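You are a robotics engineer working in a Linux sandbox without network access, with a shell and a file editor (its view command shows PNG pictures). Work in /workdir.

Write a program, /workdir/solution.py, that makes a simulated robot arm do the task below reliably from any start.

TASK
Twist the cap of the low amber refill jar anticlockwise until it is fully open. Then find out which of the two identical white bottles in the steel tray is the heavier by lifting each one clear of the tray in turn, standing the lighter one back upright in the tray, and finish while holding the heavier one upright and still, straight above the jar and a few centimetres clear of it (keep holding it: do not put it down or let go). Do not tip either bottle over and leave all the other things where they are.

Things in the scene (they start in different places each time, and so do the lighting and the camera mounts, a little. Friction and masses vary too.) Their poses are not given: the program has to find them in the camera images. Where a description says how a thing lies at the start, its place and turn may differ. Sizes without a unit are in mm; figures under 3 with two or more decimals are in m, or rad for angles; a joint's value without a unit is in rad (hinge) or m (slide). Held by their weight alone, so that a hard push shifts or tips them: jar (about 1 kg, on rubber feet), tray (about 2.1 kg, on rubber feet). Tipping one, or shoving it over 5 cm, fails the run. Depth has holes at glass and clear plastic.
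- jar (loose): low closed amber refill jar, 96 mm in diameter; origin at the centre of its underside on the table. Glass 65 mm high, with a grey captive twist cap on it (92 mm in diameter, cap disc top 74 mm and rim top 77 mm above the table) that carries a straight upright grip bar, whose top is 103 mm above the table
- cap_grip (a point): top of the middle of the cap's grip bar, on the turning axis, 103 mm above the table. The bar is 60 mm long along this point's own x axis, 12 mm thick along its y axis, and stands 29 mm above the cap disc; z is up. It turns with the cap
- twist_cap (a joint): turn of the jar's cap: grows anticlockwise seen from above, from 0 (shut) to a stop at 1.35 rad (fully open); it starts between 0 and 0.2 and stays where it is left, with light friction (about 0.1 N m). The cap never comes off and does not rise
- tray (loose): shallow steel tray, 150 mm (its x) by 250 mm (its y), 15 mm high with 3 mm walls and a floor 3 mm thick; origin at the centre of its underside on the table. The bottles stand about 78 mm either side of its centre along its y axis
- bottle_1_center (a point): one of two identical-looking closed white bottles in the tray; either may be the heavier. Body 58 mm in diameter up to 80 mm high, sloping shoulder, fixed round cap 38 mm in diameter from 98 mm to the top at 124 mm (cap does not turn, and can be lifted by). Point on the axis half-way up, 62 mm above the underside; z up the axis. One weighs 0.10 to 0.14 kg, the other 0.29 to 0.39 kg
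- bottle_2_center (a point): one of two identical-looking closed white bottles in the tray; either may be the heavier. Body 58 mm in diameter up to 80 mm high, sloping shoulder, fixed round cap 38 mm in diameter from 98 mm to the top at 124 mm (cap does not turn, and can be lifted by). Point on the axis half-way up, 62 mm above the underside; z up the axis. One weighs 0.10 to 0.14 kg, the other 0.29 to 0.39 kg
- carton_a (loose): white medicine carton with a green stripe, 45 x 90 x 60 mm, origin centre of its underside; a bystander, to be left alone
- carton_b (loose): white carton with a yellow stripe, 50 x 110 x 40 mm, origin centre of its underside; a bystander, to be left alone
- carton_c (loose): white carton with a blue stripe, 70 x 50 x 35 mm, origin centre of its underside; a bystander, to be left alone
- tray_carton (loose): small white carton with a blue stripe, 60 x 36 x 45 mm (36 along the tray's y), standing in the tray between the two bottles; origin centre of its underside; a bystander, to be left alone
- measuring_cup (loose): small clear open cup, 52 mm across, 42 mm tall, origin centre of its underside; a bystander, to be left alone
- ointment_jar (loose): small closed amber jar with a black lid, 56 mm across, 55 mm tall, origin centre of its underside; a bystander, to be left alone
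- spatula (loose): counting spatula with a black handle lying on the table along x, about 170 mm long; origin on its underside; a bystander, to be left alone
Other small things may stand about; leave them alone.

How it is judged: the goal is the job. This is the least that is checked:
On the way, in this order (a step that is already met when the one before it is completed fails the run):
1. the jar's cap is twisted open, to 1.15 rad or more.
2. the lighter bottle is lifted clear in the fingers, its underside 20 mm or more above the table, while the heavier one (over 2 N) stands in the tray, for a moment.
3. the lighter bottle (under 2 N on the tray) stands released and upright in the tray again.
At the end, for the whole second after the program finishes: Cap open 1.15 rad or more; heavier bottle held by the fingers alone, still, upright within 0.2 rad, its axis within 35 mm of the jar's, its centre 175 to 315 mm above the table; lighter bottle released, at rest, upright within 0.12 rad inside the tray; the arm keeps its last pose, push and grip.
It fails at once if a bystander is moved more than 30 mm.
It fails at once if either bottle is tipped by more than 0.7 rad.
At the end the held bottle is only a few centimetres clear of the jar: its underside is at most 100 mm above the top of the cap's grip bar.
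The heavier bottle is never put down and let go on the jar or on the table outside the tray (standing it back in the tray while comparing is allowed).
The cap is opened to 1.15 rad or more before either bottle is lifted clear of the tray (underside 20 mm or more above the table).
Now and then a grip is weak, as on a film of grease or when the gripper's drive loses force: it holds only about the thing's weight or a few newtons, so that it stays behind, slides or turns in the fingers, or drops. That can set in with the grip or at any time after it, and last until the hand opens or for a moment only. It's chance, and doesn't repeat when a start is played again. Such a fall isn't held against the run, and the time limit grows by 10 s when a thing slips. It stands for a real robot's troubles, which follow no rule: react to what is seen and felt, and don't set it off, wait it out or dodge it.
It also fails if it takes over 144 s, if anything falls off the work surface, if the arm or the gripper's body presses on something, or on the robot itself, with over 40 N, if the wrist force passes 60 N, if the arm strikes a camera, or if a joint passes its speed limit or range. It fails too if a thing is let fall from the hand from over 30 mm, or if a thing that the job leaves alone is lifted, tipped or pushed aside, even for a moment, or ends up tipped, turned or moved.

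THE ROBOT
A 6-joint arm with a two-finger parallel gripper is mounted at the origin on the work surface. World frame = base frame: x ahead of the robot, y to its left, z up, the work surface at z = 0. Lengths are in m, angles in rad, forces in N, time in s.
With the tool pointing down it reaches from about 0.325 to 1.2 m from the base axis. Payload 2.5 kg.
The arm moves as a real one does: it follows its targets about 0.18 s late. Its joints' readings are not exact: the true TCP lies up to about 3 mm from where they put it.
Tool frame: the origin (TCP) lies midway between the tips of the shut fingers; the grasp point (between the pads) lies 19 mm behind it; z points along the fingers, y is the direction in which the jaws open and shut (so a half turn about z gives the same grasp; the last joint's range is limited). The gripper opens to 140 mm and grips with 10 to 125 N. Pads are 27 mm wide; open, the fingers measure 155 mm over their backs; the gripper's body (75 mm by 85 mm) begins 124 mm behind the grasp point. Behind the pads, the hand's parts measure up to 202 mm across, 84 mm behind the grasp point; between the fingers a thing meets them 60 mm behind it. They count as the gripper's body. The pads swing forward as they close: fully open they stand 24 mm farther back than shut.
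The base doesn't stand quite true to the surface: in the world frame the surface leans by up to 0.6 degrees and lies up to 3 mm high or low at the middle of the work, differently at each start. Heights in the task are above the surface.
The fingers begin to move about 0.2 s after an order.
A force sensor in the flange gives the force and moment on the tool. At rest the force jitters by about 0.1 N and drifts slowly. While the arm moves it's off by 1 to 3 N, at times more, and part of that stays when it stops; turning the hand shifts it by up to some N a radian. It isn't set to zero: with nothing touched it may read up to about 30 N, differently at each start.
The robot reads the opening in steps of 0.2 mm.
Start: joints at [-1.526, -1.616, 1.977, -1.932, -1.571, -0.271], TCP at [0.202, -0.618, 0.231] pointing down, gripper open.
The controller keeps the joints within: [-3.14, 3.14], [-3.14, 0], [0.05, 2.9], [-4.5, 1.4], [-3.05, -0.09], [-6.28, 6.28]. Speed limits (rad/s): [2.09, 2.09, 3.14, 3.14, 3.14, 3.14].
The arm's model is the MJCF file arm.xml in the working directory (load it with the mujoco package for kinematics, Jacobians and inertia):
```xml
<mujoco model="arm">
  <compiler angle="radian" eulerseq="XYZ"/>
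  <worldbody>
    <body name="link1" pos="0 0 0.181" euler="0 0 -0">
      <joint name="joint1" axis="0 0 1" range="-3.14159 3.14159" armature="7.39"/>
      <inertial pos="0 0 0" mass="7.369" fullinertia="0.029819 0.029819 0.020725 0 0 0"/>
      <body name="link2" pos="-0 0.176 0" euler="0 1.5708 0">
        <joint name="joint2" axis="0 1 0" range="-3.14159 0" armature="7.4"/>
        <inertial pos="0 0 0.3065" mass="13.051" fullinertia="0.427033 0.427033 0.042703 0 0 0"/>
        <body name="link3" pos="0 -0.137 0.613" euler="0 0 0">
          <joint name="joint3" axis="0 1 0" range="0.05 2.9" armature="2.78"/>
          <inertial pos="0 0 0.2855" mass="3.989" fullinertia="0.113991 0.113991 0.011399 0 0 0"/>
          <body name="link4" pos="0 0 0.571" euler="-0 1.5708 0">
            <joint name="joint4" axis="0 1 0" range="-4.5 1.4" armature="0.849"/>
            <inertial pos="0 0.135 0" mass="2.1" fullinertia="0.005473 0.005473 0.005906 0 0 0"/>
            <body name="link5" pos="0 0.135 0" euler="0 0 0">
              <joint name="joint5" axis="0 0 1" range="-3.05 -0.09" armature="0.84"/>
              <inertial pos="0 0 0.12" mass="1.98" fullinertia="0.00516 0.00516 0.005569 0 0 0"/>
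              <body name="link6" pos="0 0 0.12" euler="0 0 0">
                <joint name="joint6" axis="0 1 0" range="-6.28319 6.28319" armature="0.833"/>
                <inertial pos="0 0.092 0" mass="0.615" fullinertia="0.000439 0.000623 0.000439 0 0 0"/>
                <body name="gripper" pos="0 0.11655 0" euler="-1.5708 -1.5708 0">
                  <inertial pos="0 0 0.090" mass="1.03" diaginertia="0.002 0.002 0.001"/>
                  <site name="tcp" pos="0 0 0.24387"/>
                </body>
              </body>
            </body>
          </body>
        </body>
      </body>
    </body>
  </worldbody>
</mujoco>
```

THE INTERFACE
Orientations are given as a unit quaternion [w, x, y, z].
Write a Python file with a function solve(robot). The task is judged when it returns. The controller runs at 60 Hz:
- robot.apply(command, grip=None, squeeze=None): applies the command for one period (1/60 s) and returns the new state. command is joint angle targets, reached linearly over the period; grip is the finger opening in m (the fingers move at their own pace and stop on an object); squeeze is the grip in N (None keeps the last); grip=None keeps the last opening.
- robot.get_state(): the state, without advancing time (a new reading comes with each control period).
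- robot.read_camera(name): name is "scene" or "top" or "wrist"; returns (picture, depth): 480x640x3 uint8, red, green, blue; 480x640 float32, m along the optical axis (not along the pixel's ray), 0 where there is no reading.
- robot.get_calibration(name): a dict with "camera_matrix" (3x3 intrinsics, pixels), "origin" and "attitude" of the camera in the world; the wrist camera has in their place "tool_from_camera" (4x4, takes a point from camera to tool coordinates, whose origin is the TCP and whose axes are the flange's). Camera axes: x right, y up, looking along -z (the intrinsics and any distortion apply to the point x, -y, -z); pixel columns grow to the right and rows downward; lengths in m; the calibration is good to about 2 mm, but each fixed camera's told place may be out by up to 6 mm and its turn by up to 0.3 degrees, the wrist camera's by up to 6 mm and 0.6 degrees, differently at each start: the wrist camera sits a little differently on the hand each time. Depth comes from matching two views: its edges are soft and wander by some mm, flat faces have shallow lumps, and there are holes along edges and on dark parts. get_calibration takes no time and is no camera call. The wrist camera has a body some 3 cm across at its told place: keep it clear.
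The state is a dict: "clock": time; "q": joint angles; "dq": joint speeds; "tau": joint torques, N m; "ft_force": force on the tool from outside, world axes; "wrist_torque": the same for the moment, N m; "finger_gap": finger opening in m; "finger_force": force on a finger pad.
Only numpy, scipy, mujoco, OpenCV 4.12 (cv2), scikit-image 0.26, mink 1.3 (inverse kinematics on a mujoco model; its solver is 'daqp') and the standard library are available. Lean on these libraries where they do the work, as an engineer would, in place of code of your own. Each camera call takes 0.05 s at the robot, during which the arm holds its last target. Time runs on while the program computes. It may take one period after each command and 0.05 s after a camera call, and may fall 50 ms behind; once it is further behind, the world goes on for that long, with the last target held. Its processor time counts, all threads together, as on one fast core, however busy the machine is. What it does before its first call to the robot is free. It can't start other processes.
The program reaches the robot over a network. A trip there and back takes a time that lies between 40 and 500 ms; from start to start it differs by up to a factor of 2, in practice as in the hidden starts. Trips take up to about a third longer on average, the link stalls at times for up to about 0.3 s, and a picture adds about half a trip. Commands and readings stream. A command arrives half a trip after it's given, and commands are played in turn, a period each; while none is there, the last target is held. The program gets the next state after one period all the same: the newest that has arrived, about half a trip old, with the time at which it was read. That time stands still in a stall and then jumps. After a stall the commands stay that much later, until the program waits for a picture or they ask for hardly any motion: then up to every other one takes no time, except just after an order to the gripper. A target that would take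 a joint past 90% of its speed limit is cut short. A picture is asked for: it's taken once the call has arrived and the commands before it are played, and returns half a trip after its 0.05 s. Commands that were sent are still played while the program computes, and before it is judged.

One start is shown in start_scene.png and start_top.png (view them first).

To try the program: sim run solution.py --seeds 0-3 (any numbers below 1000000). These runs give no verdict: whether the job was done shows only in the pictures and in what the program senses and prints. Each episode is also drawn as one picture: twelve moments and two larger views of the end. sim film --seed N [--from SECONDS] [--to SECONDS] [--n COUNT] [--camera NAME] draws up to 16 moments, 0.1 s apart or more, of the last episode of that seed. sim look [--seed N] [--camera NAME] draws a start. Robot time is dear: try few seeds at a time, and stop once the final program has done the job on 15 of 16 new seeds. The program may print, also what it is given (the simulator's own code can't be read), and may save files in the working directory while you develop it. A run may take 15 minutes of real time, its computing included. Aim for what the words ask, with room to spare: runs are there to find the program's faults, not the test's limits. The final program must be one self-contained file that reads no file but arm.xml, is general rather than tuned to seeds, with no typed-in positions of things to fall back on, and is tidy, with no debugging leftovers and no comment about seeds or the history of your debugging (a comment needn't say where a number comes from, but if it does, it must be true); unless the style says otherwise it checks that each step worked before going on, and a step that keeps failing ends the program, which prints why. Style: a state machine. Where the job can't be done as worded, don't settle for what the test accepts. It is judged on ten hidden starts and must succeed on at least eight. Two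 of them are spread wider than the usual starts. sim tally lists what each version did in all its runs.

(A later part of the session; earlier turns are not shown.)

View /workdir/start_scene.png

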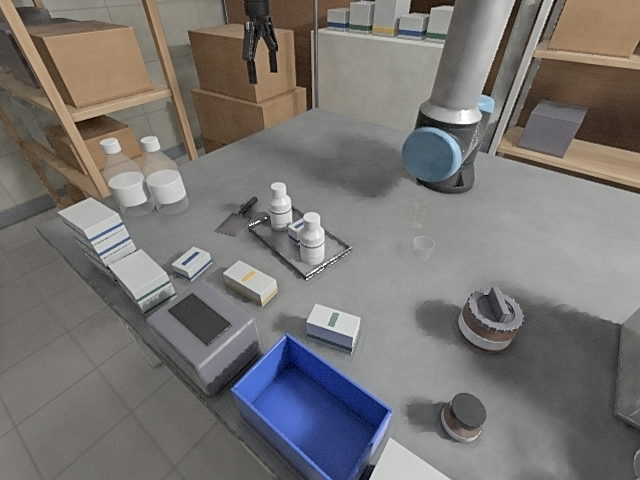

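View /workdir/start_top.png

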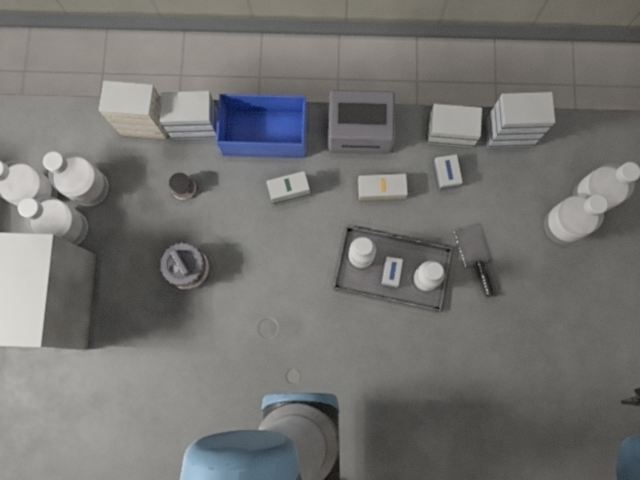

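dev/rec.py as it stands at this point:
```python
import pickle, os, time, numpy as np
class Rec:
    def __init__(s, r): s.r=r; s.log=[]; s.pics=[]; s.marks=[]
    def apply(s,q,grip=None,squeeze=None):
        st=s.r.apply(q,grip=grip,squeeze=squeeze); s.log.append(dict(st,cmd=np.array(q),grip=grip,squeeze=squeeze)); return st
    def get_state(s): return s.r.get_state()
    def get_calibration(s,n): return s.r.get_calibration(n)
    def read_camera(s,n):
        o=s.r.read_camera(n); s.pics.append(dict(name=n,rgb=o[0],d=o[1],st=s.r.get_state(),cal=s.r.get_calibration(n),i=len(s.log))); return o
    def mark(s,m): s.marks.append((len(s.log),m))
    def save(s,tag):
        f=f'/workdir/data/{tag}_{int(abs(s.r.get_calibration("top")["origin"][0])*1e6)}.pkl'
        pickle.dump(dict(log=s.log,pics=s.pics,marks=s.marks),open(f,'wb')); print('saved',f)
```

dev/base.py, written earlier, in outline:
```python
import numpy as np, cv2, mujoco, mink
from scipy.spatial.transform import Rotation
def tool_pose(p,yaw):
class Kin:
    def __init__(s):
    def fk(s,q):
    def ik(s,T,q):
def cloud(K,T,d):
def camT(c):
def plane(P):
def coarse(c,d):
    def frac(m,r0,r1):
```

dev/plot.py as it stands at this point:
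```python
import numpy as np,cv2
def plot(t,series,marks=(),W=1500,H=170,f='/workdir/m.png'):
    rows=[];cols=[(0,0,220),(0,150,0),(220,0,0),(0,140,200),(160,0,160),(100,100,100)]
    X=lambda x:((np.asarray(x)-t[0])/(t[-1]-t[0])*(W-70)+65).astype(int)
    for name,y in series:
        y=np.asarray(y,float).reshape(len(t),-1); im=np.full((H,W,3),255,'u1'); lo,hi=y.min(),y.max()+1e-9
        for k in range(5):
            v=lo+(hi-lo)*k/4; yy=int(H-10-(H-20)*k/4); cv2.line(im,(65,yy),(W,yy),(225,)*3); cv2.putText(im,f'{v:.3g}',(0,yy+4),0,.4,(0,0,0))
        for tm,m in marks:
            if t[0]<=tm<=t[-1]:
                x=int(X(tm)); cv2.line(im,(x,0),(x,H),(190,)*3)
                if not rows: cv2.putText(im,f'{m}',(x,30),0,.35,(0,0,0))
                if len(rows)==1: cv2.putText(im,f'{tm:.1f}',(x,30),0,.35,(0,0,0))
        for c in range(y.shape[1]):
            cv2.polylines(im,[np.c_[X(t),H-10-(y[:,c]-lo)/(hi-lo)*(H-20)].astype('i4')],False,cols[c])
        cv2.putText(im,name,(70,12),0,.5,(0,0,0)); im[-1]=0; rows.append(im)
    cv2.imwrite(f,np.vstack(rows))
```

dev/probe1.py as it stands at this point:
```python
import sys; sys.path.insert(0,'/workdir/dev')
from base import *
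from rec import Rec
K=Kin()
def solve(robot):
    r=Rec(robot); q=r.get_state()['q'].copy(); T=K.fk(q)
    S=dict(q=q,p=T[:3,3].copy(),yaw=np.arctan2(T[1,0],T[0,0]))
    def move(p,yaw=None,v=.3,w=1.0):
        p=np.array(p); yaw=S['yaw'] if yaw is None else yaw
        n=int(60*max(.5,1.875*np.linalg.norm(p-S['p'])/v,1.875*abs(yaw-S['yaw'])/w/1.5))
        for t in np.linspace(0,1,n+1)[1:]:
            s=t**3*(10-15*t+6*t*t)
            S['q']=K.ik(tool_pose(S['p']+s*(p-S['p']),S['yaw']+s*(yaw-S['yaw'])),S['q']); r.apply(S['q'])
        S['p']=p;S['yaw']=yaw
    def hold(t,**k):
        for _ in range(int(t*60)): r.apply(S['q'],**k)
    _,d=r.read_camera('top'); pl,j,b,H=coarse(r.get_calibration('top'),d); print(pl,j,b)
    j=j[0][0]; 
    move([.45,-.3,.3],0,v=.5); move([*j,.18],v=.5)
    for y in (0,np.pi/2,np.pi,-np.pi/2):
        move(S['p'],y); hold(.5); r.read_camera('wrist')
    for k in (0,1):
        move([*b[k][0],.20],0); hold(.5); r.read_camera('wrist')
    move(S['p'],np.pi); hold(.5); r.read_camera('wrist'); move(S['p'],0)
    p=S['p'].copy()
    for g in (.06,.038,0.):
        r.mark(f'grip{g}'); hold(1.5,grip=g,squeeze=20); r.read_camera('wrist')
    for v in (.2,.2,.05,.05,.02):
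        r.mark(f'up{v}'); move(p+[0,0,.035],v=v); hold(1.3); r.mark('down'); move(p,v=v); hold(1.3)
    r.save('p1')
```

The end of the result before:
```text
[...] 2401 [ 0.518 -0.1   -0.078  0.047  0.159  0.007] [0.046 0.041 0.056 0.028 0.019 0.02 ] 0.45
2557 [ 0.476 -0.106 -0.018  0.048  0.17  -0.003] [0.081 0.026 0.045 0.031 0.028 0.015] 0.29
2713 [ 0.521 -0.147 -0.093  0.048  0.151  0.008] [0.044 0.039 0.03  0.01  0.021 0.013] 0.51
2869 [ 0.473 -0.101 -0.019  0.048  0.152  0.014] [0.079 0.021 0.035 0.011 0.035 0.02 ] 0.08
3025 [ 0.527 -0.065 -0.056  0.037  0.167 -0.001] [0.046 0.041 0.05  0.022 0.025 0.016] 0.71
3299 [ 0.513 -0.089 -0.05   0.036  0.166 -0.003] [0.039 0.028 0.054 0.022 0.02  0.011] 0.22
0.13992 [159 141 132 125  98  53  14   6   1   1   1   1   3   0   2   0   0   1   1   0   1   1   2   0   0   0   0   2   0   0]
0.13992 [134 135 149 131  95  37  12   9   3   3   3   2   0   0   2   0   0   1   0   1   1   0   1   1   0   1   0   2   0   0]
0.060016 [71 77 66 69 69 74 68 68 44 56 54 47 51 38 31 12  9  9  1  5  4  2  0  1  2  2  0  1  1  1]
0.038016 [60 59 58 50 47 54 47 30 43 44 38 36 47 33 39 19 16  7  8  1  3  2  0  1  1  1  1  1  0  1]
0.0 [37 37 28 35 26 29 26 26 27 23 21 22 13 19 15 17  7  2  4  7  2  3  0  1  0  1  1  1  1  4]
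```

```bash
cd /workdir; cat > solution.py <<'E'
"""Open the refill jar, weigh the two bottles and hold the heavier one above the jar.

The job is a state machine (class Job): each state does one step, checks it, and names the next
state. A step that fails is tried again from a fresh picture; one that keeps failing ends the run.
"""
from collections import Counter
from dataclasses import dataclass
from enum import Enum, auto
from itertools import combinations

import cv2
import mink
import mujoco
import numpy as np
from scipy.spatial.transform import Rotation

RATE = 60
UP = np.array([0.0, 0.0, 1.0])

# The things (m, rad, N).
JAR_CAP_RADIUS = 0.046
BAR_TOP = 0.103
BAR_THICKNESS = 0.012
CAP_TRAVEL = (1.15, 1.35)        # least and most turn from the start to the stop
BOTTLE_HEIGHT = 0.124
BOTTLE_CAP_RADIUS = 0.019
BOTTLE_SPACING = 0.156
TRAY_FLOOR = 0.003
BOTTLE_WEIGHTS = (0.6, 4.6)      # a reading outside this range is not a freely hanging bottle

# How they are handled.
TRAVEL_HEIGHT = 0.30
LOOK_DISTANCE = 0.075            # fingertips above the top of the thing looked at
FULL_OPENING = 0.14
BAR_OPENING = 0.045
BAR_GRIP_DEPTH = 0.018
BAR_SQUEEZE = 30.0
STOP_TORQUE = 0.12               # rise over the cap's friction that marks the stop, N m
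BOTTLE_OPENING = 0.075
BOTTLE_GRIP_DEPTH = 0.024
BOTTLE_SQUEEZE = 18.0
CARRY_SQUEEZE = 40.0
WEIGH_LIFT = 0.028
JAR_CLEARANCE = 0.045
MAX_SLIP = 0.003
BUMP_FORCE = 10.0
MAX_FAILURES = 4


class StepFailed(Exception):
    """A step did not work; `resume` is the state that recovers from it."""

    def __init__(self, reason, resume):
        super().__init__(reason)
        self.resume = resume


def nearest_half_turn(angle, reference):
    """The angle, give or take half turns, that lies nearest to the reference."""
    return angle + np.pi * np.round((reference - angle) / np.pi)


# ---------------------------------------------------------------------------------------- the arm

class Arm:
    """Straight moves of the downward-pointing tool, the gripper, and force sensing."""

    def __init__(self, robot):
        self.model = mujoco.MjModel.from_xml_path("arm.xml")
        self.data = mujoco.MjData(self.model)
        self.configuration = mink.Configuration(self.model)
        self.task = mink.FrameTask("tcp", "site", position_cost=1.0, orientation_cost=1.0)
        self.robot = robot
        self.state = robot.get_state()
        self.target = np.array(self.state["q"])
        pose = self.pose()
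        self.position = pose[:3, 3]
        self.yaw = np.arctan2(pose[1, 0], pose[0, 0])
        self.lean = Rotation.identity()

    def pose(self):
        """The tool's pose by the latest joint readings."""
        self.configuration.update(self.state["q"])
        return self.configuration.get_transform_frame_to_world("tcp", "site").as_matrix()

    def tick(self, grip=None, squeeze=None):
        self.state = self.robot.apply(self.target, grip=grip, squeeze=squeeze)
        return self.state

    def wait_until(self, condition, timeout, steady=0.1):
        """Hold still until the condition has been true for `steady` seconds of readings."""
        since = None
        for _ in range(int(timeout * RATE)):
            state = self.tick()
            if not condition(state):
                since = None
            elif since is None:
                since = state["clock"]
            elif state["clock"] - since >= steady:
                return True
        return False

    def settle(self):
        return self.wait_until(lambda s: np.abs(s["q"] - self.target).max() < 1e-3
                               and np.abs(s["dq"]).max() < 4e-3, timeout=2.5)

    def step_to(self, position, yaw):
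        """Command one period's step to a nearby pose."""
        rotation = self.lean * Rotation.from_euler("xz", [np.pi, yaw])
        self.task.set_target(mink.SE3.from_rotation_and_translation(
            mink.SO3.from_matrix(rotation.as_matrix()), position))
        self.configuration.update(self.target)
        for _ in range(2):
            step = mink.solve_ik(self.configuration, [self.task], 1.0, "daqp", damping=1e-8)
            self.configuration.integrate_inplace(step, 1.0)
        self.target = self.configuration.q.copy()
        self.position, self.yaw = position, yaw
        return self.tick()

    def move(self, position=None, yaw=None, speed=0.4, turn_speed=1.6, stop=None):
        """Minimum-jerk move at the given peak speeds. False if stop(state) cut it short."""
        start, start_yaw = self.position, self.yaw
        shift = np.zeros(3) if position is None else position - start
        turn = 0.0 if yaw is None else yaw - start_yaw
        duration = max(0.5, 1.875 * np.linalg.norm(shift) / speed, 1.875 * abs(turn) / turn_speed)
        for t in np.linspace(0, 1, int(duration * RATE) + 1)[1:]:
            share = t ** 3 * (10 - 15 * t + 6 * t * t)
            state = self.step_to(start + share * shift, start_yaw + share * turn)
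            if stop is not None and stop(state):
                return False
        return True

    def rise_to(self, height):
        if self.position[2] < height:
            self.move(np.append(self.position[:2], height), speed=0.25)

    def descend(self, position, speed):
        """Move down and come to rest. False if something was in the way."""
        level = self.state["ft_force"][2]

        def bumped(state):
            return state["ft_force"][2] - level > BUMP_FORCE

        if not self.move(position, speed=speed, stop=bumped):
            return False
        self.settle()
        return not bumped(self.state)

    def open(self, gap):
        self.tick(grip=gap)
        return self.wait_until(lambda s: abs(s["finger_gap"] - gap) < 0.003, 2.5, steady=0.03)

    def grip(self, width, squeeze):
        """Close the fingers. True if they stopped on something of that width."""
        self.tick(grip=0.0, squeeze=squeeze)
        return self.wait_until(lambda s: self.holds(width), 2.5, steady=0.3)

    def holds(self, width):
        return abs(self.state["finger_gap"] - width) < 0.004

    def vertical_load(self):
        """Downward force on the resting tool, with a constant offset.

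        It is worked out from the joint torques, which unlike the flange sensor keep no error
        from the last move.
        """
        loads = []
        jacobian = np.zeros((6, 6))
        for _ in range(20):
            state = self.tick()
            self.data.qpos[:] = state["q"]
            mujoco.mj_forward(self.model, self.data)
            mujoco.mj_jacSite(self.model, self.data, jacobian[:3], jacobian[3:],
                              self.model.site("tcp").id)
            loads.append(np.linalg.solve(jacobian.T, state["tau"] - self.data.qfrc_bias)[2])
        return float(np.median(loads))


# ------------------------------------------------------------------------------------- perception

def point_cloud(depth, camera_matrix, world_from_camera):
    rows, columns = np.nonzero(depth > 0)
    d = depth[rows, columns]
    (fx, _, cx), (_, fy, cy), _ = camera_matrix
    points = np.column_stack([(columns - cx) / fx * d, (cy - rows) / fy * d, -d])
    return points @ world_from_camera[:3, :3].T + world_from_camera[:3, 3]


class View:
    """A point cloud, with each point's height above the table fitted to it."""

    def __init__(self, points):
        low = points[np.abs(points[:, 2]) < 0.03]
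        low = low[::len(low) // 5000 + 1]
        design = np.column_stack([low[:, :2], np.ones(len(low))])
        self.plane = np.array([0.0, 0.0, np.median(low[:, 2])])
        for tolerance in (0.012, 0.006, 0.003):
            near = np.abs(design @ self.plane - low[:, 2]) < tolerance
            self.plane = np.linalg.lstsq(design[near], low[near, 2], rcond=None)[0]
        self.points = points
        self.heights = points[:, 2] - self.table_z(points[:, :2])

    def table_z(self, xy):
        return xy @ self.plane[:2] + self.plane[2]

    def select(self, centre, radius, lowest, highest):
        """The points within an upright cylinder."""
        points = self.points[(self.heights > lowest) & (self.heights < highest)]
        return points[np.linalg.norm(points[:, :2] - centre[:2], axis=1) < radius]


class HeightMap:
    """The table in front of the robot from above, for finding round things of known size."""

    CORNER, SIZE, CELL = np.array([0.2, -0.75]), np.array([0.85, 1.5]), 0.003

    def __init__(self, view):
        self.view = view
        shape = np.ceil(self.SIZE / self.CELL).astype(int)
        cells = np.floor((view.points[:, :2] - self.CORNER) / self.CELL).astype(int)
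        inside = ((cells >= 0) & (cells < shape)).all(axis=1)
        self.grid = np.zeros(shape)
        np.maximum.at(self.grid, tuple(cells[inside].T), view.heights[inside])

    def coverage(self, lowest, highest, inner, outer):
        """For each cell, the share of the ring around it that lies between two heights."""
        n = int(outer / self.CELL) + 1
        radii = np.hypot(*np.mgrid[-n:n + 1, -n:n + 1]) * self.CELL
        ring = ((radii >= inner) & (radii < outer)).astype(np.float32)
        mask = ((self.grid > lowest) & (self.grid < highest)).astype(np.float32)
        return cv2.filter2D(mask, -1, ring / ring.sum())

    def peaks(self, score, height):
        """The places that score well, best first, as points at the given height."""
        found = []
        while score.max() > 0.68:
            row, column = np.unravel_index(score.argmax(), score.shape)
            xy = self.CORNER + (np.array([row, column]) + 0.5) * self.CELL
            found.append(np.append(xy, self.view.table_z(xy) + height))
            cv2.circle(score, (int(column), int(row)), 15, 0.0, cv2.FILLED)
        return found

    def jars(self):
        score = (self.coverage(0.060, 0.115, 0.0, JAR_CAP_RADIUS)
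                 - self.coverage(0.055, np.inf, 0.052, 0.066))
        return self.peaks(score, BAR_TOP)

    def bottles(self):
        score = (self.coverage(0.110, 0.145, 0.0, BOTTLE_CAP_RADIUS)
                 - self.coverage(0.095, np.inf, 0.030, 0.050))
        return self.peaks(score, BOTTLE_HEIGHT + TRAY_FLOOR)


def disc_centre(points, radius):
    """Centre of the points' outline, or None unless they make a disc of about that radius."""
    if len(points) < 100:
        return None
    moments = cv2.moments(cv2.convexHull((1000 * points[:, :2]).astype(np.float32)))
    if abs(np.sqrt(moments["m00"] / np.pi) / 1000 - radius) > 0.004:
        return None
    return np.array([moments["m10"], moments["m01"]]) / moments["m00"] / 1000


def find_bar(view, guess):
    """The middle of the top of the jar's grip bar and the bar's direction, or None."""
    centre = disc_centre(view.select(guess, 0.068, 0.068, 0.112), JAR_CAP_RADIUS)
    if centre is None:
        return None
    bar = view.select(centre, 0.04, BAR_TOP - 0.006, BAR_TOP + 0.008)
    if len(bar) < 100:
        return None
    along = np.linalg.eigh(np.cov(bar[:, :2].T))[1][:, -1]
    return np.append(centre, np.median(bar[:, 2])), np.arctan2(along[1], along[0])


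def find_bottle_top(view, guess):
    """The middle of the top of an upright bottle's cap, or None."""
    cap = view.select(guess, 0.045, BOTTLE_HEIGHT - 0.006, BOTTLE_HEIGHT + 0.015)
    if len(cap) < 100:
        return None
    z = np.median(cap[:, 2])
    centre = disc_centre(cap[cap[:, 2] > z - 0.006], BOTTLE_CAP_RADIUS)
    return None if centre is None else np.append(centre, z)


class Eyes:
    """The top and wrist cameras."""

    def __init__(self, arm):
        self.arm = arm
        self.mount_error = np.zeros(3)   # shift, in tool axes, that corrects wrist points

    def overhead(self):
        calibration = self.arm.robot.get_calibration("top")
        pose = np.eye(4)
        pose[:3, :3] = Rotation.from_quat(calibration["attitude"], scalar_first=True).as_matrix()
        pose[:3, 3] = calibration["origin"]
        _, depth = self.arm.robot.read_camera("top")
        points = point_cloud(depth, calibration["camera_matrix"], pose)
        return HeightMap(View(points[points[:, 0] > HeightMap.CORNER[0]]))

    def tool_points(self):
        calibration = self.arm.robot.get_calibration("wrist")
        _, depth = self.arm.robot.read_camera("wrist")
        points = point_cloud(depth, calibration["camera_matrix"], calibration["tool_from_camera"])
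        return points + self.mount_error

    def wrist(self):
        self.arm.settle()
        pose = self.arm.pose()
        points = self.tool_points()
        points = points[np.linalg.norm(points[:, :2], axis=1) < 0.25]
        return View(points @ pose[:3, :3].T + pose[:3, 3])

    def cap_depth(self):
        """How far the top of the bottle between the fingers lies behind their tips, or None."""
        x, y, z = self.tool_points().T
        top = z[(np.hypot(x, y) < 0.009) & (np.abs(z) < 0.05)]
        return -float(np.median(top)) if len(top) > 50 else None


# ---------------------------------------------------------------------------------------- the job

class State(Enum):
    SURVEY = auto()
    MEASURE_JAR = auto()
    GRIP_BAR = auto()
    TWIST = auto()
    CHECK_CAP = auto()
    FIND_BOTTLE = auto()
    GRIP_BOTTLE = auto()
    LIFT_AND_WEIGH = auto()
    COMPARE = auto()
    PUT_BACK = auto()
    CARRY = auto()
    CHECK_HOLD = auto()
    DONE = auto()


@dataclass
class Bottle:
    name: str
    top: np.ndarray
    weight: float = None


class Job:
    def __init__(self, robot):
        self.arm = Arm(robot)
        self.eyes = Eyes(self.arm)
        self.bar = None             # middle of the top of the grip bar
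        self.bar_start = None       # the bar's direction before the twist
        self.turned = 0.0           # how far it has been seen to turn since
        self.at_stop = False
        self.bottles = []
        self.bottle = None          # the one being handled
        self.tare = 0.0             # vertical load with the hand empty
        self.grip_depth = 0.0       # Eyes.cap_depth() of the bottle as gripped

    def run(self):
        state, failures = State.SURVEY, Counter()
        while state is not State.DONE:
            try:
                state = getattr(self, state.name.lower())()
            except StepFailed as failure:
                failures[state] += 1
                self.say(f"{state.name} failed: {failure}")
                if failures[state] >= MAX_FAILURES or failure.resume is None:
                    self.say(f"giving up in {state.name}: {failure}")
                    return
                state = failure.resume
        self.say("done")

    def say(self, text):
        print(f"[{self.arm.state['clock']:6.1f} s] {text}")

    def hover(self, top, yaw):
        """Go to the place from which the wrist camera looks at a thing's top."""
        goal = top + LOOK_DISTANCE * UP
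        if np.linalg.norm(goal[:2] - self.arm.position[:2]) > 0.03:
            self.arm.rise_to(BOTTLE_HEIGHT + 0.06)
        self.arm.move(goal, yaw)

    def let_go(self, opening, top):
        """Open the fingers and draw them up off a thing."""
        if not self.arm.open(opening):
            raise StepFailed("the fingers do not open", None)
        self.arm.rise_to(top[2] + LOOK_DISTANCE)

    # The jar

    def survey(self):
        table = self.eyes.overhead()
        jars = table.jars()
        pairs = [pair for pair in combinations(table.bottles(), 2)
                 if abs(np.linalg.norm(pair[0] - pair[1]) - BOTTLE_SPACING) < 0.05]
        if not jars or not pairs:
            raise StepFailed("the jar and the two bottles are not all in view", State.SURVEY)
        self.bar = jars[0]
        far, near = sorted(pairs[0], key=lambda top: -np.linalg.norm(top - self.bar))
        self.bottles = [Bottle("near bottle", near), Bottle("far bottle", far)]
        self.bottle = self.bottles[0]
        self.arm.rise_to(TRAVEL_HEIGHT)
        ahead = np.append((self.bar[:2] + far[:2]) / 2, TRAVEL_HEIGHT)
        self.arm.move(ahead, speed=0.5)
        return State.MEASURE_JAR

    def look_at_bar(self, yaw, resume):
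        self.hover(self.bar, yaw)
        view = self.eyes.wrist()
        found = find_bar(view, self.bar)
        if found is None:
            raise StepFailed("the wrist camera does not make out the jar's cap", resume)
        return view, *found

    def measure_jar(self):
        """Look from two sides half a turn apart, which cancels the wrist camera's mount error."""
        yaw = nearest_half_turn(-np.pi / 2, self.arm.yaw)
        view_a, bar_a, angle_a = self.look_at_bar(yaw, State.MEASURE_JAR)
        view_b, bar_b, angle_b = self.look_at_bar(yaw - np.pi * np.sign(yaw), State.MEASURE_JAR)
        if np.linalg.norm(bar_a - bar_b) > 0.03:
            raise StepFailed("the two views of the jar disagree", State.MEASURE_JAR)
        self.bar = (bar_a + bar_b) / 2
        self.eyes.mount_error = self.arm.pose()[:3, :3].T @ (self.bar - bar_b)
        slope = (view_a.plane + view_b.plane)[:2] / 2
        self.arm.lean = Rotation.from_rotvec([slope[1], -slope[0], 0.0])
        self.bar_start = (angle_a + nearest_half_turn(angle_b, angle_a)) / 2
        self.say(f"jar at {self.bar.round(4)}, bar at {self.bar_start:.2f} rad")
        return State.GRIP_BAR

    def grip_bar(self):
        arm = self.arm
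        arm.tick(grip=BAR_OPENING)
        arm.move(self.bar + 0.02 * UP, nearest_half_turn(self.bar_start + self.turned, 0.0))
        arm.settle()
        if not arm.descend(self.bar - BAR_GRIP_DEPTH * UP, speed=0.05):
            raise StepFailed("the fingers met something on the way to the bar", State.CHECK_CAP)
        if not arm.grip(BAR_THICKNESS, BAR_SQUEEZE):
            raise StepFailed("the fingers did not close on the bar", State.CHECK_CAP)
        return State.TWIST

    def twist(self):
        """Turn briskly while the stop cannot be near, then creep on until it is felt."""
        arm = self.arm
        shut_yaw = arm.yaw - self.turned
        rest = arm.state["wrist_torque"][2]
        torques = []

        def resistance():
            return rest - np.mean(torques[-5:])

        def lost(state):
            torques.append(state["wrist_torque"][2])
            return not arm.holds(BAR_THICKNESS)

        self.at_stop = False
        arm.move(yaw=max(arm.yaw, shut_yaw + CAP_TRAVEL[0] - 0.06), turn_speed=0.7, stop=lost)
        while not self.at_stop:
            if lost(arm.step_to(arm.position, arm.yaw + 0.06 / RATE)):
                raise StepFailed("the bar turned in the fingers", State.CHECK_CAP)
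            if arm.yaw > shut_yaw + CAP_TRAVEL[1] + 0.15:
                raise StepFailed("no stop was felt", State.CHECK_CAP)
            self.at_stop = resistance() > 0.1 + STOP_TORQUE
        return State.CHECK_CAP

    def check_cap(self):
        self.let_go(BOTTLE_OPENING, self.bar)
        _, self.bar, angle = self.look_at_bar(self.arm.yaw, State.CHECK_CAP)
        self.turned = nearest_half_turn(angle - self.bar_start, CAP_TRAVEL[1] / 2)
        self.say(f"cap turned by {self.turned:.2f} rad, stop felt: {self.at_stop}, {self.bar.round(4)}")
        if not self.at_stop or self.turned < CAP_TRAVEL[0] - 0.05:
            raise StepFailed("the cap is not fully open", State.GRIP_BAR)
        return State.FIND_BOTTLE

    # The bottles

    def find_bottle(self):
        bottle = self.bottle
        way = self.bar - (self.bottles[0].top + self.bottles[1].top) / 2
        jaws_along_way = np.arctan2(way[1], way[0]) + np.pi / 2
        self.hover(bottle.top, nearest_half_turn(jaws_along_way, self.arm.yaw))
        top = find_bottle_top(self.eyes.wrist(), bottle.top)
        if top is None:
            raise StepFailed(f"the {bottle.name} is not standing where expected", State.FIND_BOTTLE)
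        self.say(f"{bottle.name} at {top.round(4)}")
        bottle.top = top
        return State.GRIP_BOTTLE

    def grip_bottle(self):
        arm, top = self.arm, self.bottle.top
        arm.move(top + 0.012 * UP, speed=0.2)
        reached = arm.descend(top - BOTTLE_GRIP_DEPTH * UP, speed=0.06)
        if reached:
            self.tare = arm.vertical_load()
            self.grip_depth = self.eyes.cap_depth()
        if not (reached and self.grip_depth and arm.grip(2 * BOTTLE_CAP_RADIUS, BOTTLE_SQUEEZE)):
            self.let_go(BOTTLE_OPENING, top)
            raise StepFailed(f"no grip on the {self.bottle.name}'s cap", State.FIND_BOTTLE)
        return State.LIFT_AND_WEIGH

    def slip(self):
        """How far the bottle has slid down in the fingers; None if it is no longer in them."""
        depth = self.eyes.cap_depth()
        self.arm.tick()
        if depth is None or not self.arm.holds(2 * BOTTLE_CAP_RADIUS):
            return None
        return self.grip_depth - depth

    def lift_and_weigh(self):
        arm, bottle = self.arm, self.bottle
        arm.move(arm.position + WEIGH_LIFT * UP, speed=0.06)
        arm.settle()
        weight = arm.vertical_load() - self.tare
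        slip = self.slip()
        self.say(f"{weight:.2f} N slip {slip}")
        if slip is None or slip > MAX_SLIP:
            raise StepFailed(f"the {bottle.name} slipped", State.PUT_BACK)
        if not BOTTLE_WEIGHTS[0] < weight < BOTTLE_WEIGHTS[1]:
            raise StepFailed(f"{weight:.2f} N is not a bottle's weight", State.PUT_BACK)
        bottle.weight = weight
        self.say(f"{bottle.name} weighs {weight:.2f} N")
        return State.COMPARE

    def wanted(self):
        """The bottle to pick up next: one not yet weighed, or else the heavier."""
        unweighed = [bottle for bottle in self.bottles if bottle.weight is None]
        return unweighed[0] if unweighed else max(self.bottles, key=lambda bottle: bottle.weight)

    def compare(self):
        weights = [bottle.weight for bottle in self.bottles]
        if None not in weights and abs(weights[0] - weights[1]) < 0.8:
            for bottle in self.bottles:
                bottle.weight = None
            raise StepFailed("the two weights are too close to tell apart", State.PUT_BACK)
        return State.CARRY if self.wanted() is self.bottle else State.PUT_BACK

    def put_back(self):
        arm, bottle = self.arm, self.bottle
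        slip = self.slip()
        if slip is not None:
            arm.descend(bottle.top + (slip + 0.0005 - BOTTLE_GRIP_DEPTH) * UP, speed=0.04)
        self.let_go(BOTTLE_OPENING, bottle.top)
        top = find_bottle_top(self.eyes.wrist(), bottle.top)
        if top is None:
            raise StepFailed(f"the {bottle.name} is not standing upright", State.PUT_BACK)
        self.say(f"{bottle.name} stands {1000 * np.linalg.norm(top - bottle.top):.1f} mm from where it was")
        bottle.top = top
        self.bottle = self.wanted()
        return State.FIND_BOTTLE

    def carry(self):
        arm = self.arm
        goal = self.bar + (JAR_CLEARANCE + BOTTLE_HEIGHT - BOTTLE_GRIP_DEPTH) * UP

        def dropped(_):
            return not arm.holds(2 * BOTTLE_CAP_RADIUS)

        arm.tick(squeeze=CARRY_SQUEEZE)
        if not (arm.move(np.append(arm.position[:2], goal[2]), speed=0.2, stop=dropped)
                and arm.move(goal, speed=0.35, stop=dropped)):
            raise StepFailed("the bottle fell", None)
        return State.CHECK_HOLD

    def check_hold(self):
        self.arm.settle()
        slip = self.slip()
        self.say(f"slip {slip}")
        if slip is None:
            raise StepFailed("the bottle fell", None)
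        return State.DONE


def solve(robot):
    Job(robot).run()
E
cat > dev/run.py <<'E'
import sys; sys.path.insert(0,'/workdir/dev')
from rec import Rec
S={'__name__':'sol'}
import types
mod=types.ModuleType('sol'); sys.modules['sol']=mod
exec(compile(open('/workdir/solution.py').read(),'solution.py','exec'),mod.__dict__)
def solve(robot):
    r=Rec(robot)
    for st in mod.State:
        n=st.name.lower()
        if hasattr(mod.Job,n):
            def wrap(f,n=n):
                def g(self): r.mark(n); return f(self)
                return g
            setattr(mod.Job,n,wrap(getattr(mod.Job,n)))
    try: mod.solve(r)
    finally:
        for p in r.pics: p['rgb']=p['rgb'].copy()
        r.save('r')
E
cat > dev/show.py <<'E'
import sys,pickle; sys.path.insert(0,'dev')
from base import *
from plot import plot
K=Kin(); o=pickle.load(open(sys.argv[1],'rb')); L=o['log']
t=np.array([l['clock'] for l in L]); g=lambda k:np.array([l[k] for l in L])
a,b=(float(sys.argv[2]),float(sys.argv[3])) if len(sys.argv)>2 else (0,999)
s=(t>=a)&(t<=b); i0=np.argmax(s)
pos=np.array([K.fk(l['q'])[:3,3] for l in L]); F=g('ft_force');M=g('wrist_torque')
mk=[(t[min(i,len(t)-1)],m) for i,m in o['marks']]
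plot(t[s],[('F',F[s]-F[i0]),('Mz',M[s,2]-M[i0,2]),('Mxy',M[s,:2]-M[i0,:2]),('z',pos[s,2]),('q6',np.c_[g('q')[s,5],g('cmd')[s,5]]),('gap',np.minimum(g('finger_gap')[s],.05)),('ff',g('finger_force')[s])],mk)
E
sim run dev/run.py --seeds 4-5
```

```text
seed 4: ran (47.41 s, 0.25 s of it while the program computed)
  peaks (forces smoothed over 0.04 s; joint_speed as a share of its limit): {'wrist_N': 6.62, 'joint_speed': 0.51}
  printed:
    [  11.8 s] jar at [0.612  0.147  0.0978], bar at 2.88 rad
    [  29.3 s] TWIST failed: no stop was felt
    [  32.3 s] cap turned by 1.50 rad, stop felt: False, [0.6125 0.1469 0.098 ]
    [  32.3 s] CHECK_CAP failed: the cap is not fully open
    [  39.0 s] TWIST failed: no stop was felt
    [  41.9 s] CHECK_CAP failed: the wrist camera does not make out the jar's cap
    [  43.4 s] CHECK_CAP failed: the wrist camera does not make out the jar's cap
    [  45.0 s] CHECK_CAP failed: the wrist camera does not make out the jar's cap
    [  45.0 s] giving up in CHECK_CAP: the wrist camera does not make out the jar's cap
    saved /workdir/data/r_354631.pkl
seed 5: ran (36.89 s, 0.13 s of it while the program computed)
  peaks (forces smoothed over 0.04 s; joint_speed as a share of its limit): {'wrist_N': 4.76, 'joint_speed': 0.51}
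  printed:
    [  11.3 s] jar at [0.4983 0.2827 0.1005], bar at 2.72 rad
    [  28.1 s] TWIST failed: no stop was felt
    [  30.8 s] CHECK_CAP failed: the wrist camera does not make out the jar's cap
    [  32.1 s] CHECK_CAP failed: the wrist camera does not make out the jar's cap
    [  33.4 s] CHECK_CAP failed: the wrist camera does not make out the jar's cap
    [  34.7 s] cap turned by 1.49 rad, stop felt: False, [0.4954 0.2828 0.1005]
    [  34.7 s] CHECK_CAP failed: the cap is not fully open
    [  34.7 s] giving up in CHECK_CAP: the cap is not fully open
    saved /workdir/data/r_333166.pkl
seed 4 drawn, picture: /workdir/pics/film_6_4.png
seed 5 drawn, picture: /workdir/pics/film_6_5.png
2 run
```

```bash
cd /workdir; python dev/show.py data/r_333166.pkl 12 31; cp m.png m2.png; python dev/show.py data/r_354631.pkl 12 42
```

View /workdir/m.png

View /workdir/m2.png

View /workdir/pics/film_6_5.png

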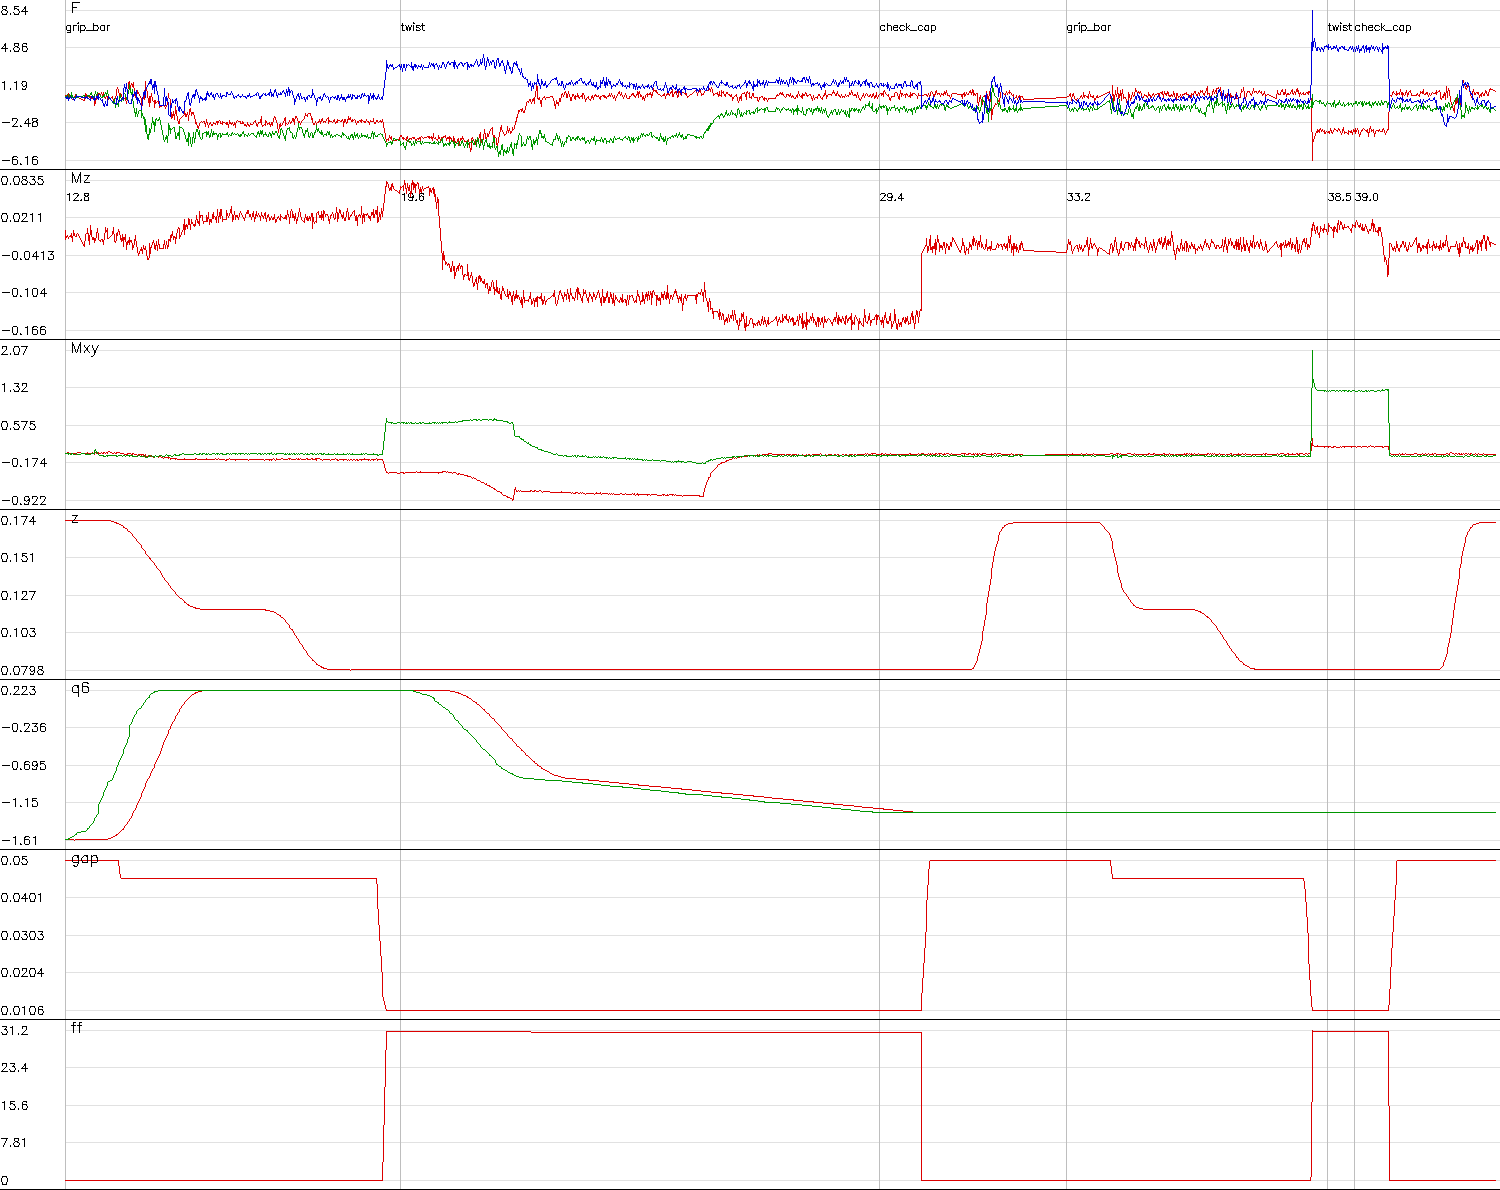

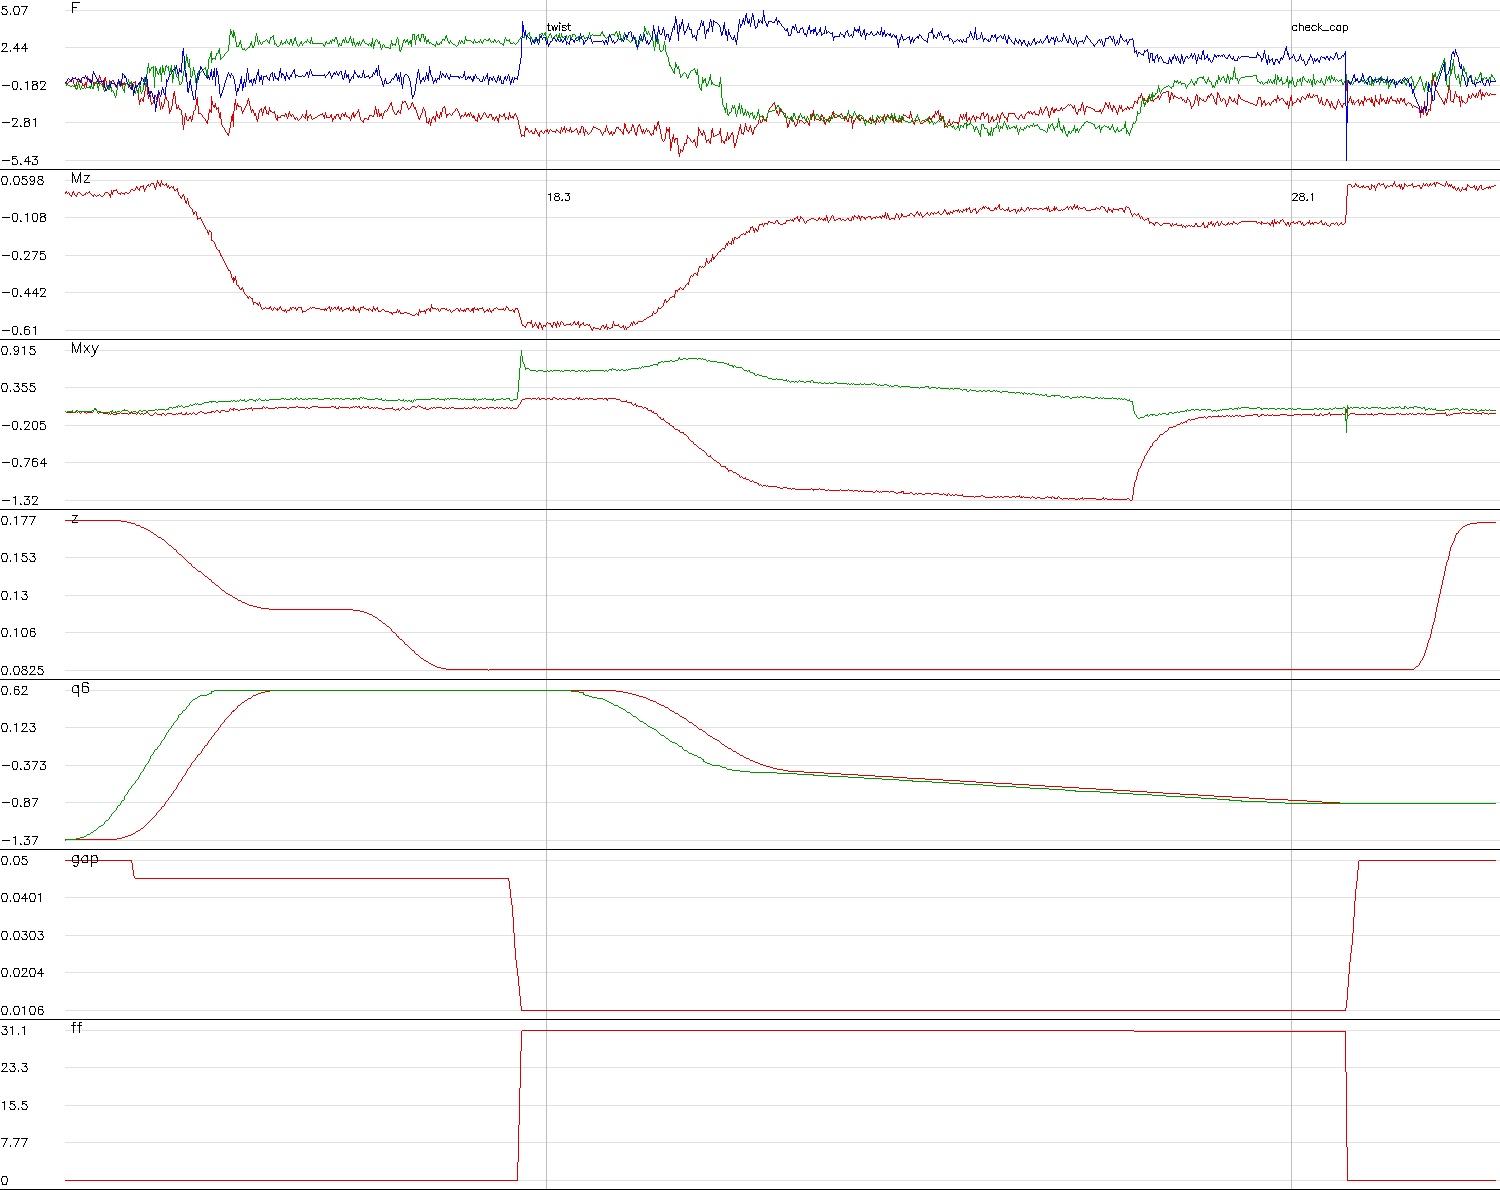

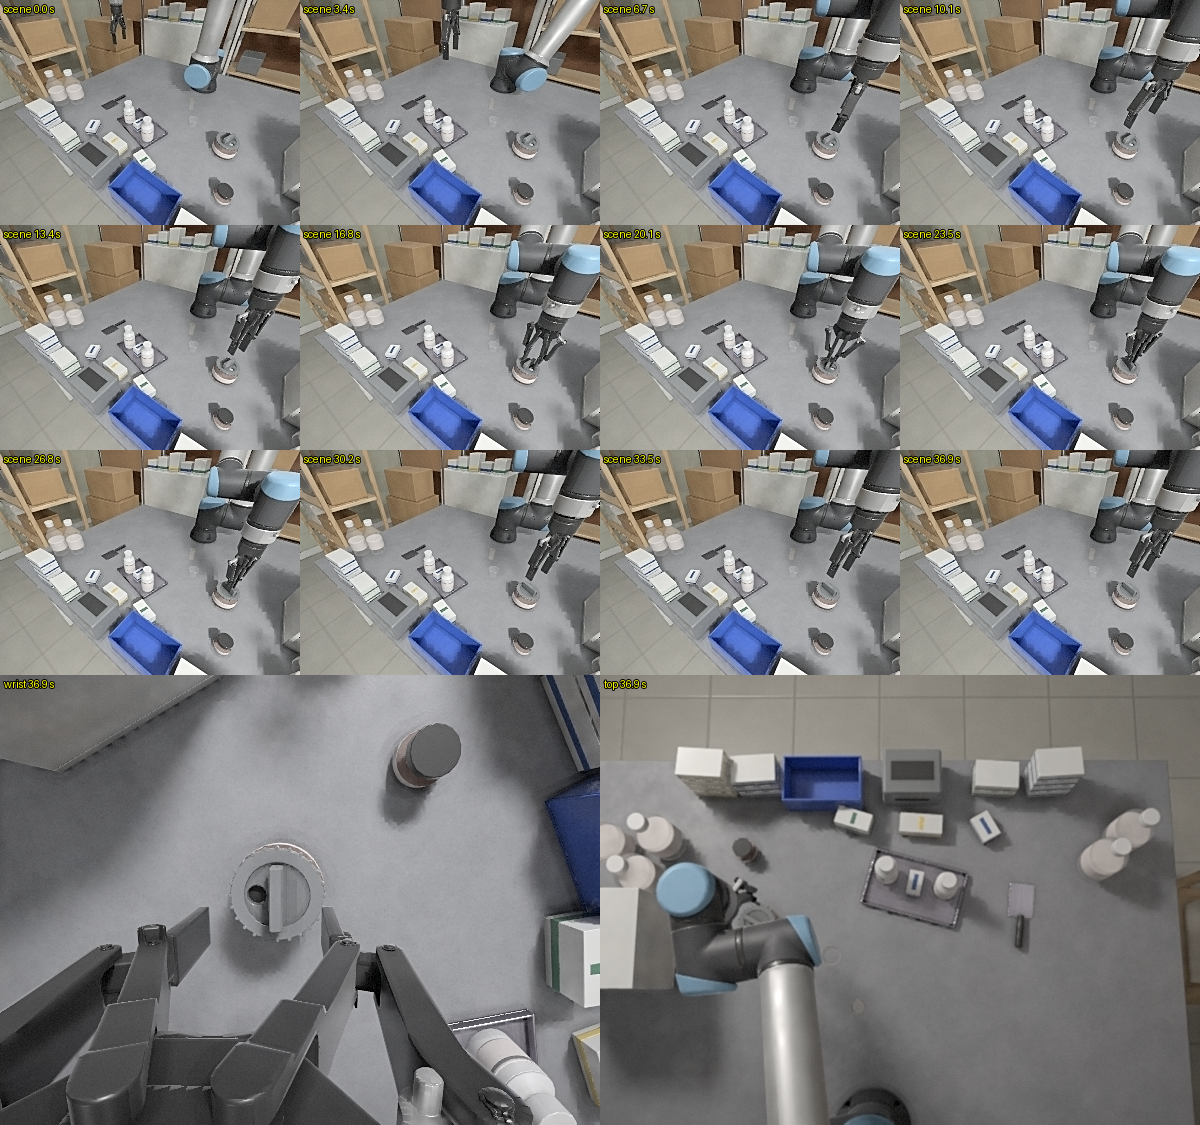

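```bash
cd /workdir; cat > dev/t4.py <<'E'
import sys,pickle; sys.path.insert(0,'dev')
from base import *
from plot import plot
from scipy.ndimage import uniform_filter1d as uf
m=mujoco.MjModel.from_xml_path('arm.xml'); d=mujoco.MjData(m)
def W(l):
    d.qpos[:]=l['q']; d.qvel[:]=0; mujoco.mj_forward(m,d); J=np.zeros((6,6)); mujoco.mj_jacSite(m,d,J[:3],J[3:],0)
    return np.linalg.solve(J.T,d.qfrc_bias-l['tau'])
ims=[]
for f,a,b in (('r_354631',18,41),('r_333166',17,30)):
    o=pickle.load(open(f'data/{f}.pkl','rb')); L=[l for l in o['log'] if a<l['clock']<b]
    t=np.array([l['clock'] for l in L]); g=lambda k:np.array([l[k] for l in L]); w=np.array([W(l) for l in L])
    tau=g('tau')[:,5]
    plot(t,[('tau6',np.clip(np.c_[tau,uf(tau,10)],-.25,.05)),('F',np.clip(w[:,:3]-w[0,:3],-8,8)),('dq6',np.clip(g('dq')[:,5],-.1,0)),('q6',g('q')[:,5]-L[0]['q'][5])],H=200); ims.append(cv2.imread('m.png'))
cv2.imwrite('m.png',np.vstack(ims))
E
python dev/t4.py
```

View /workdir/m.png

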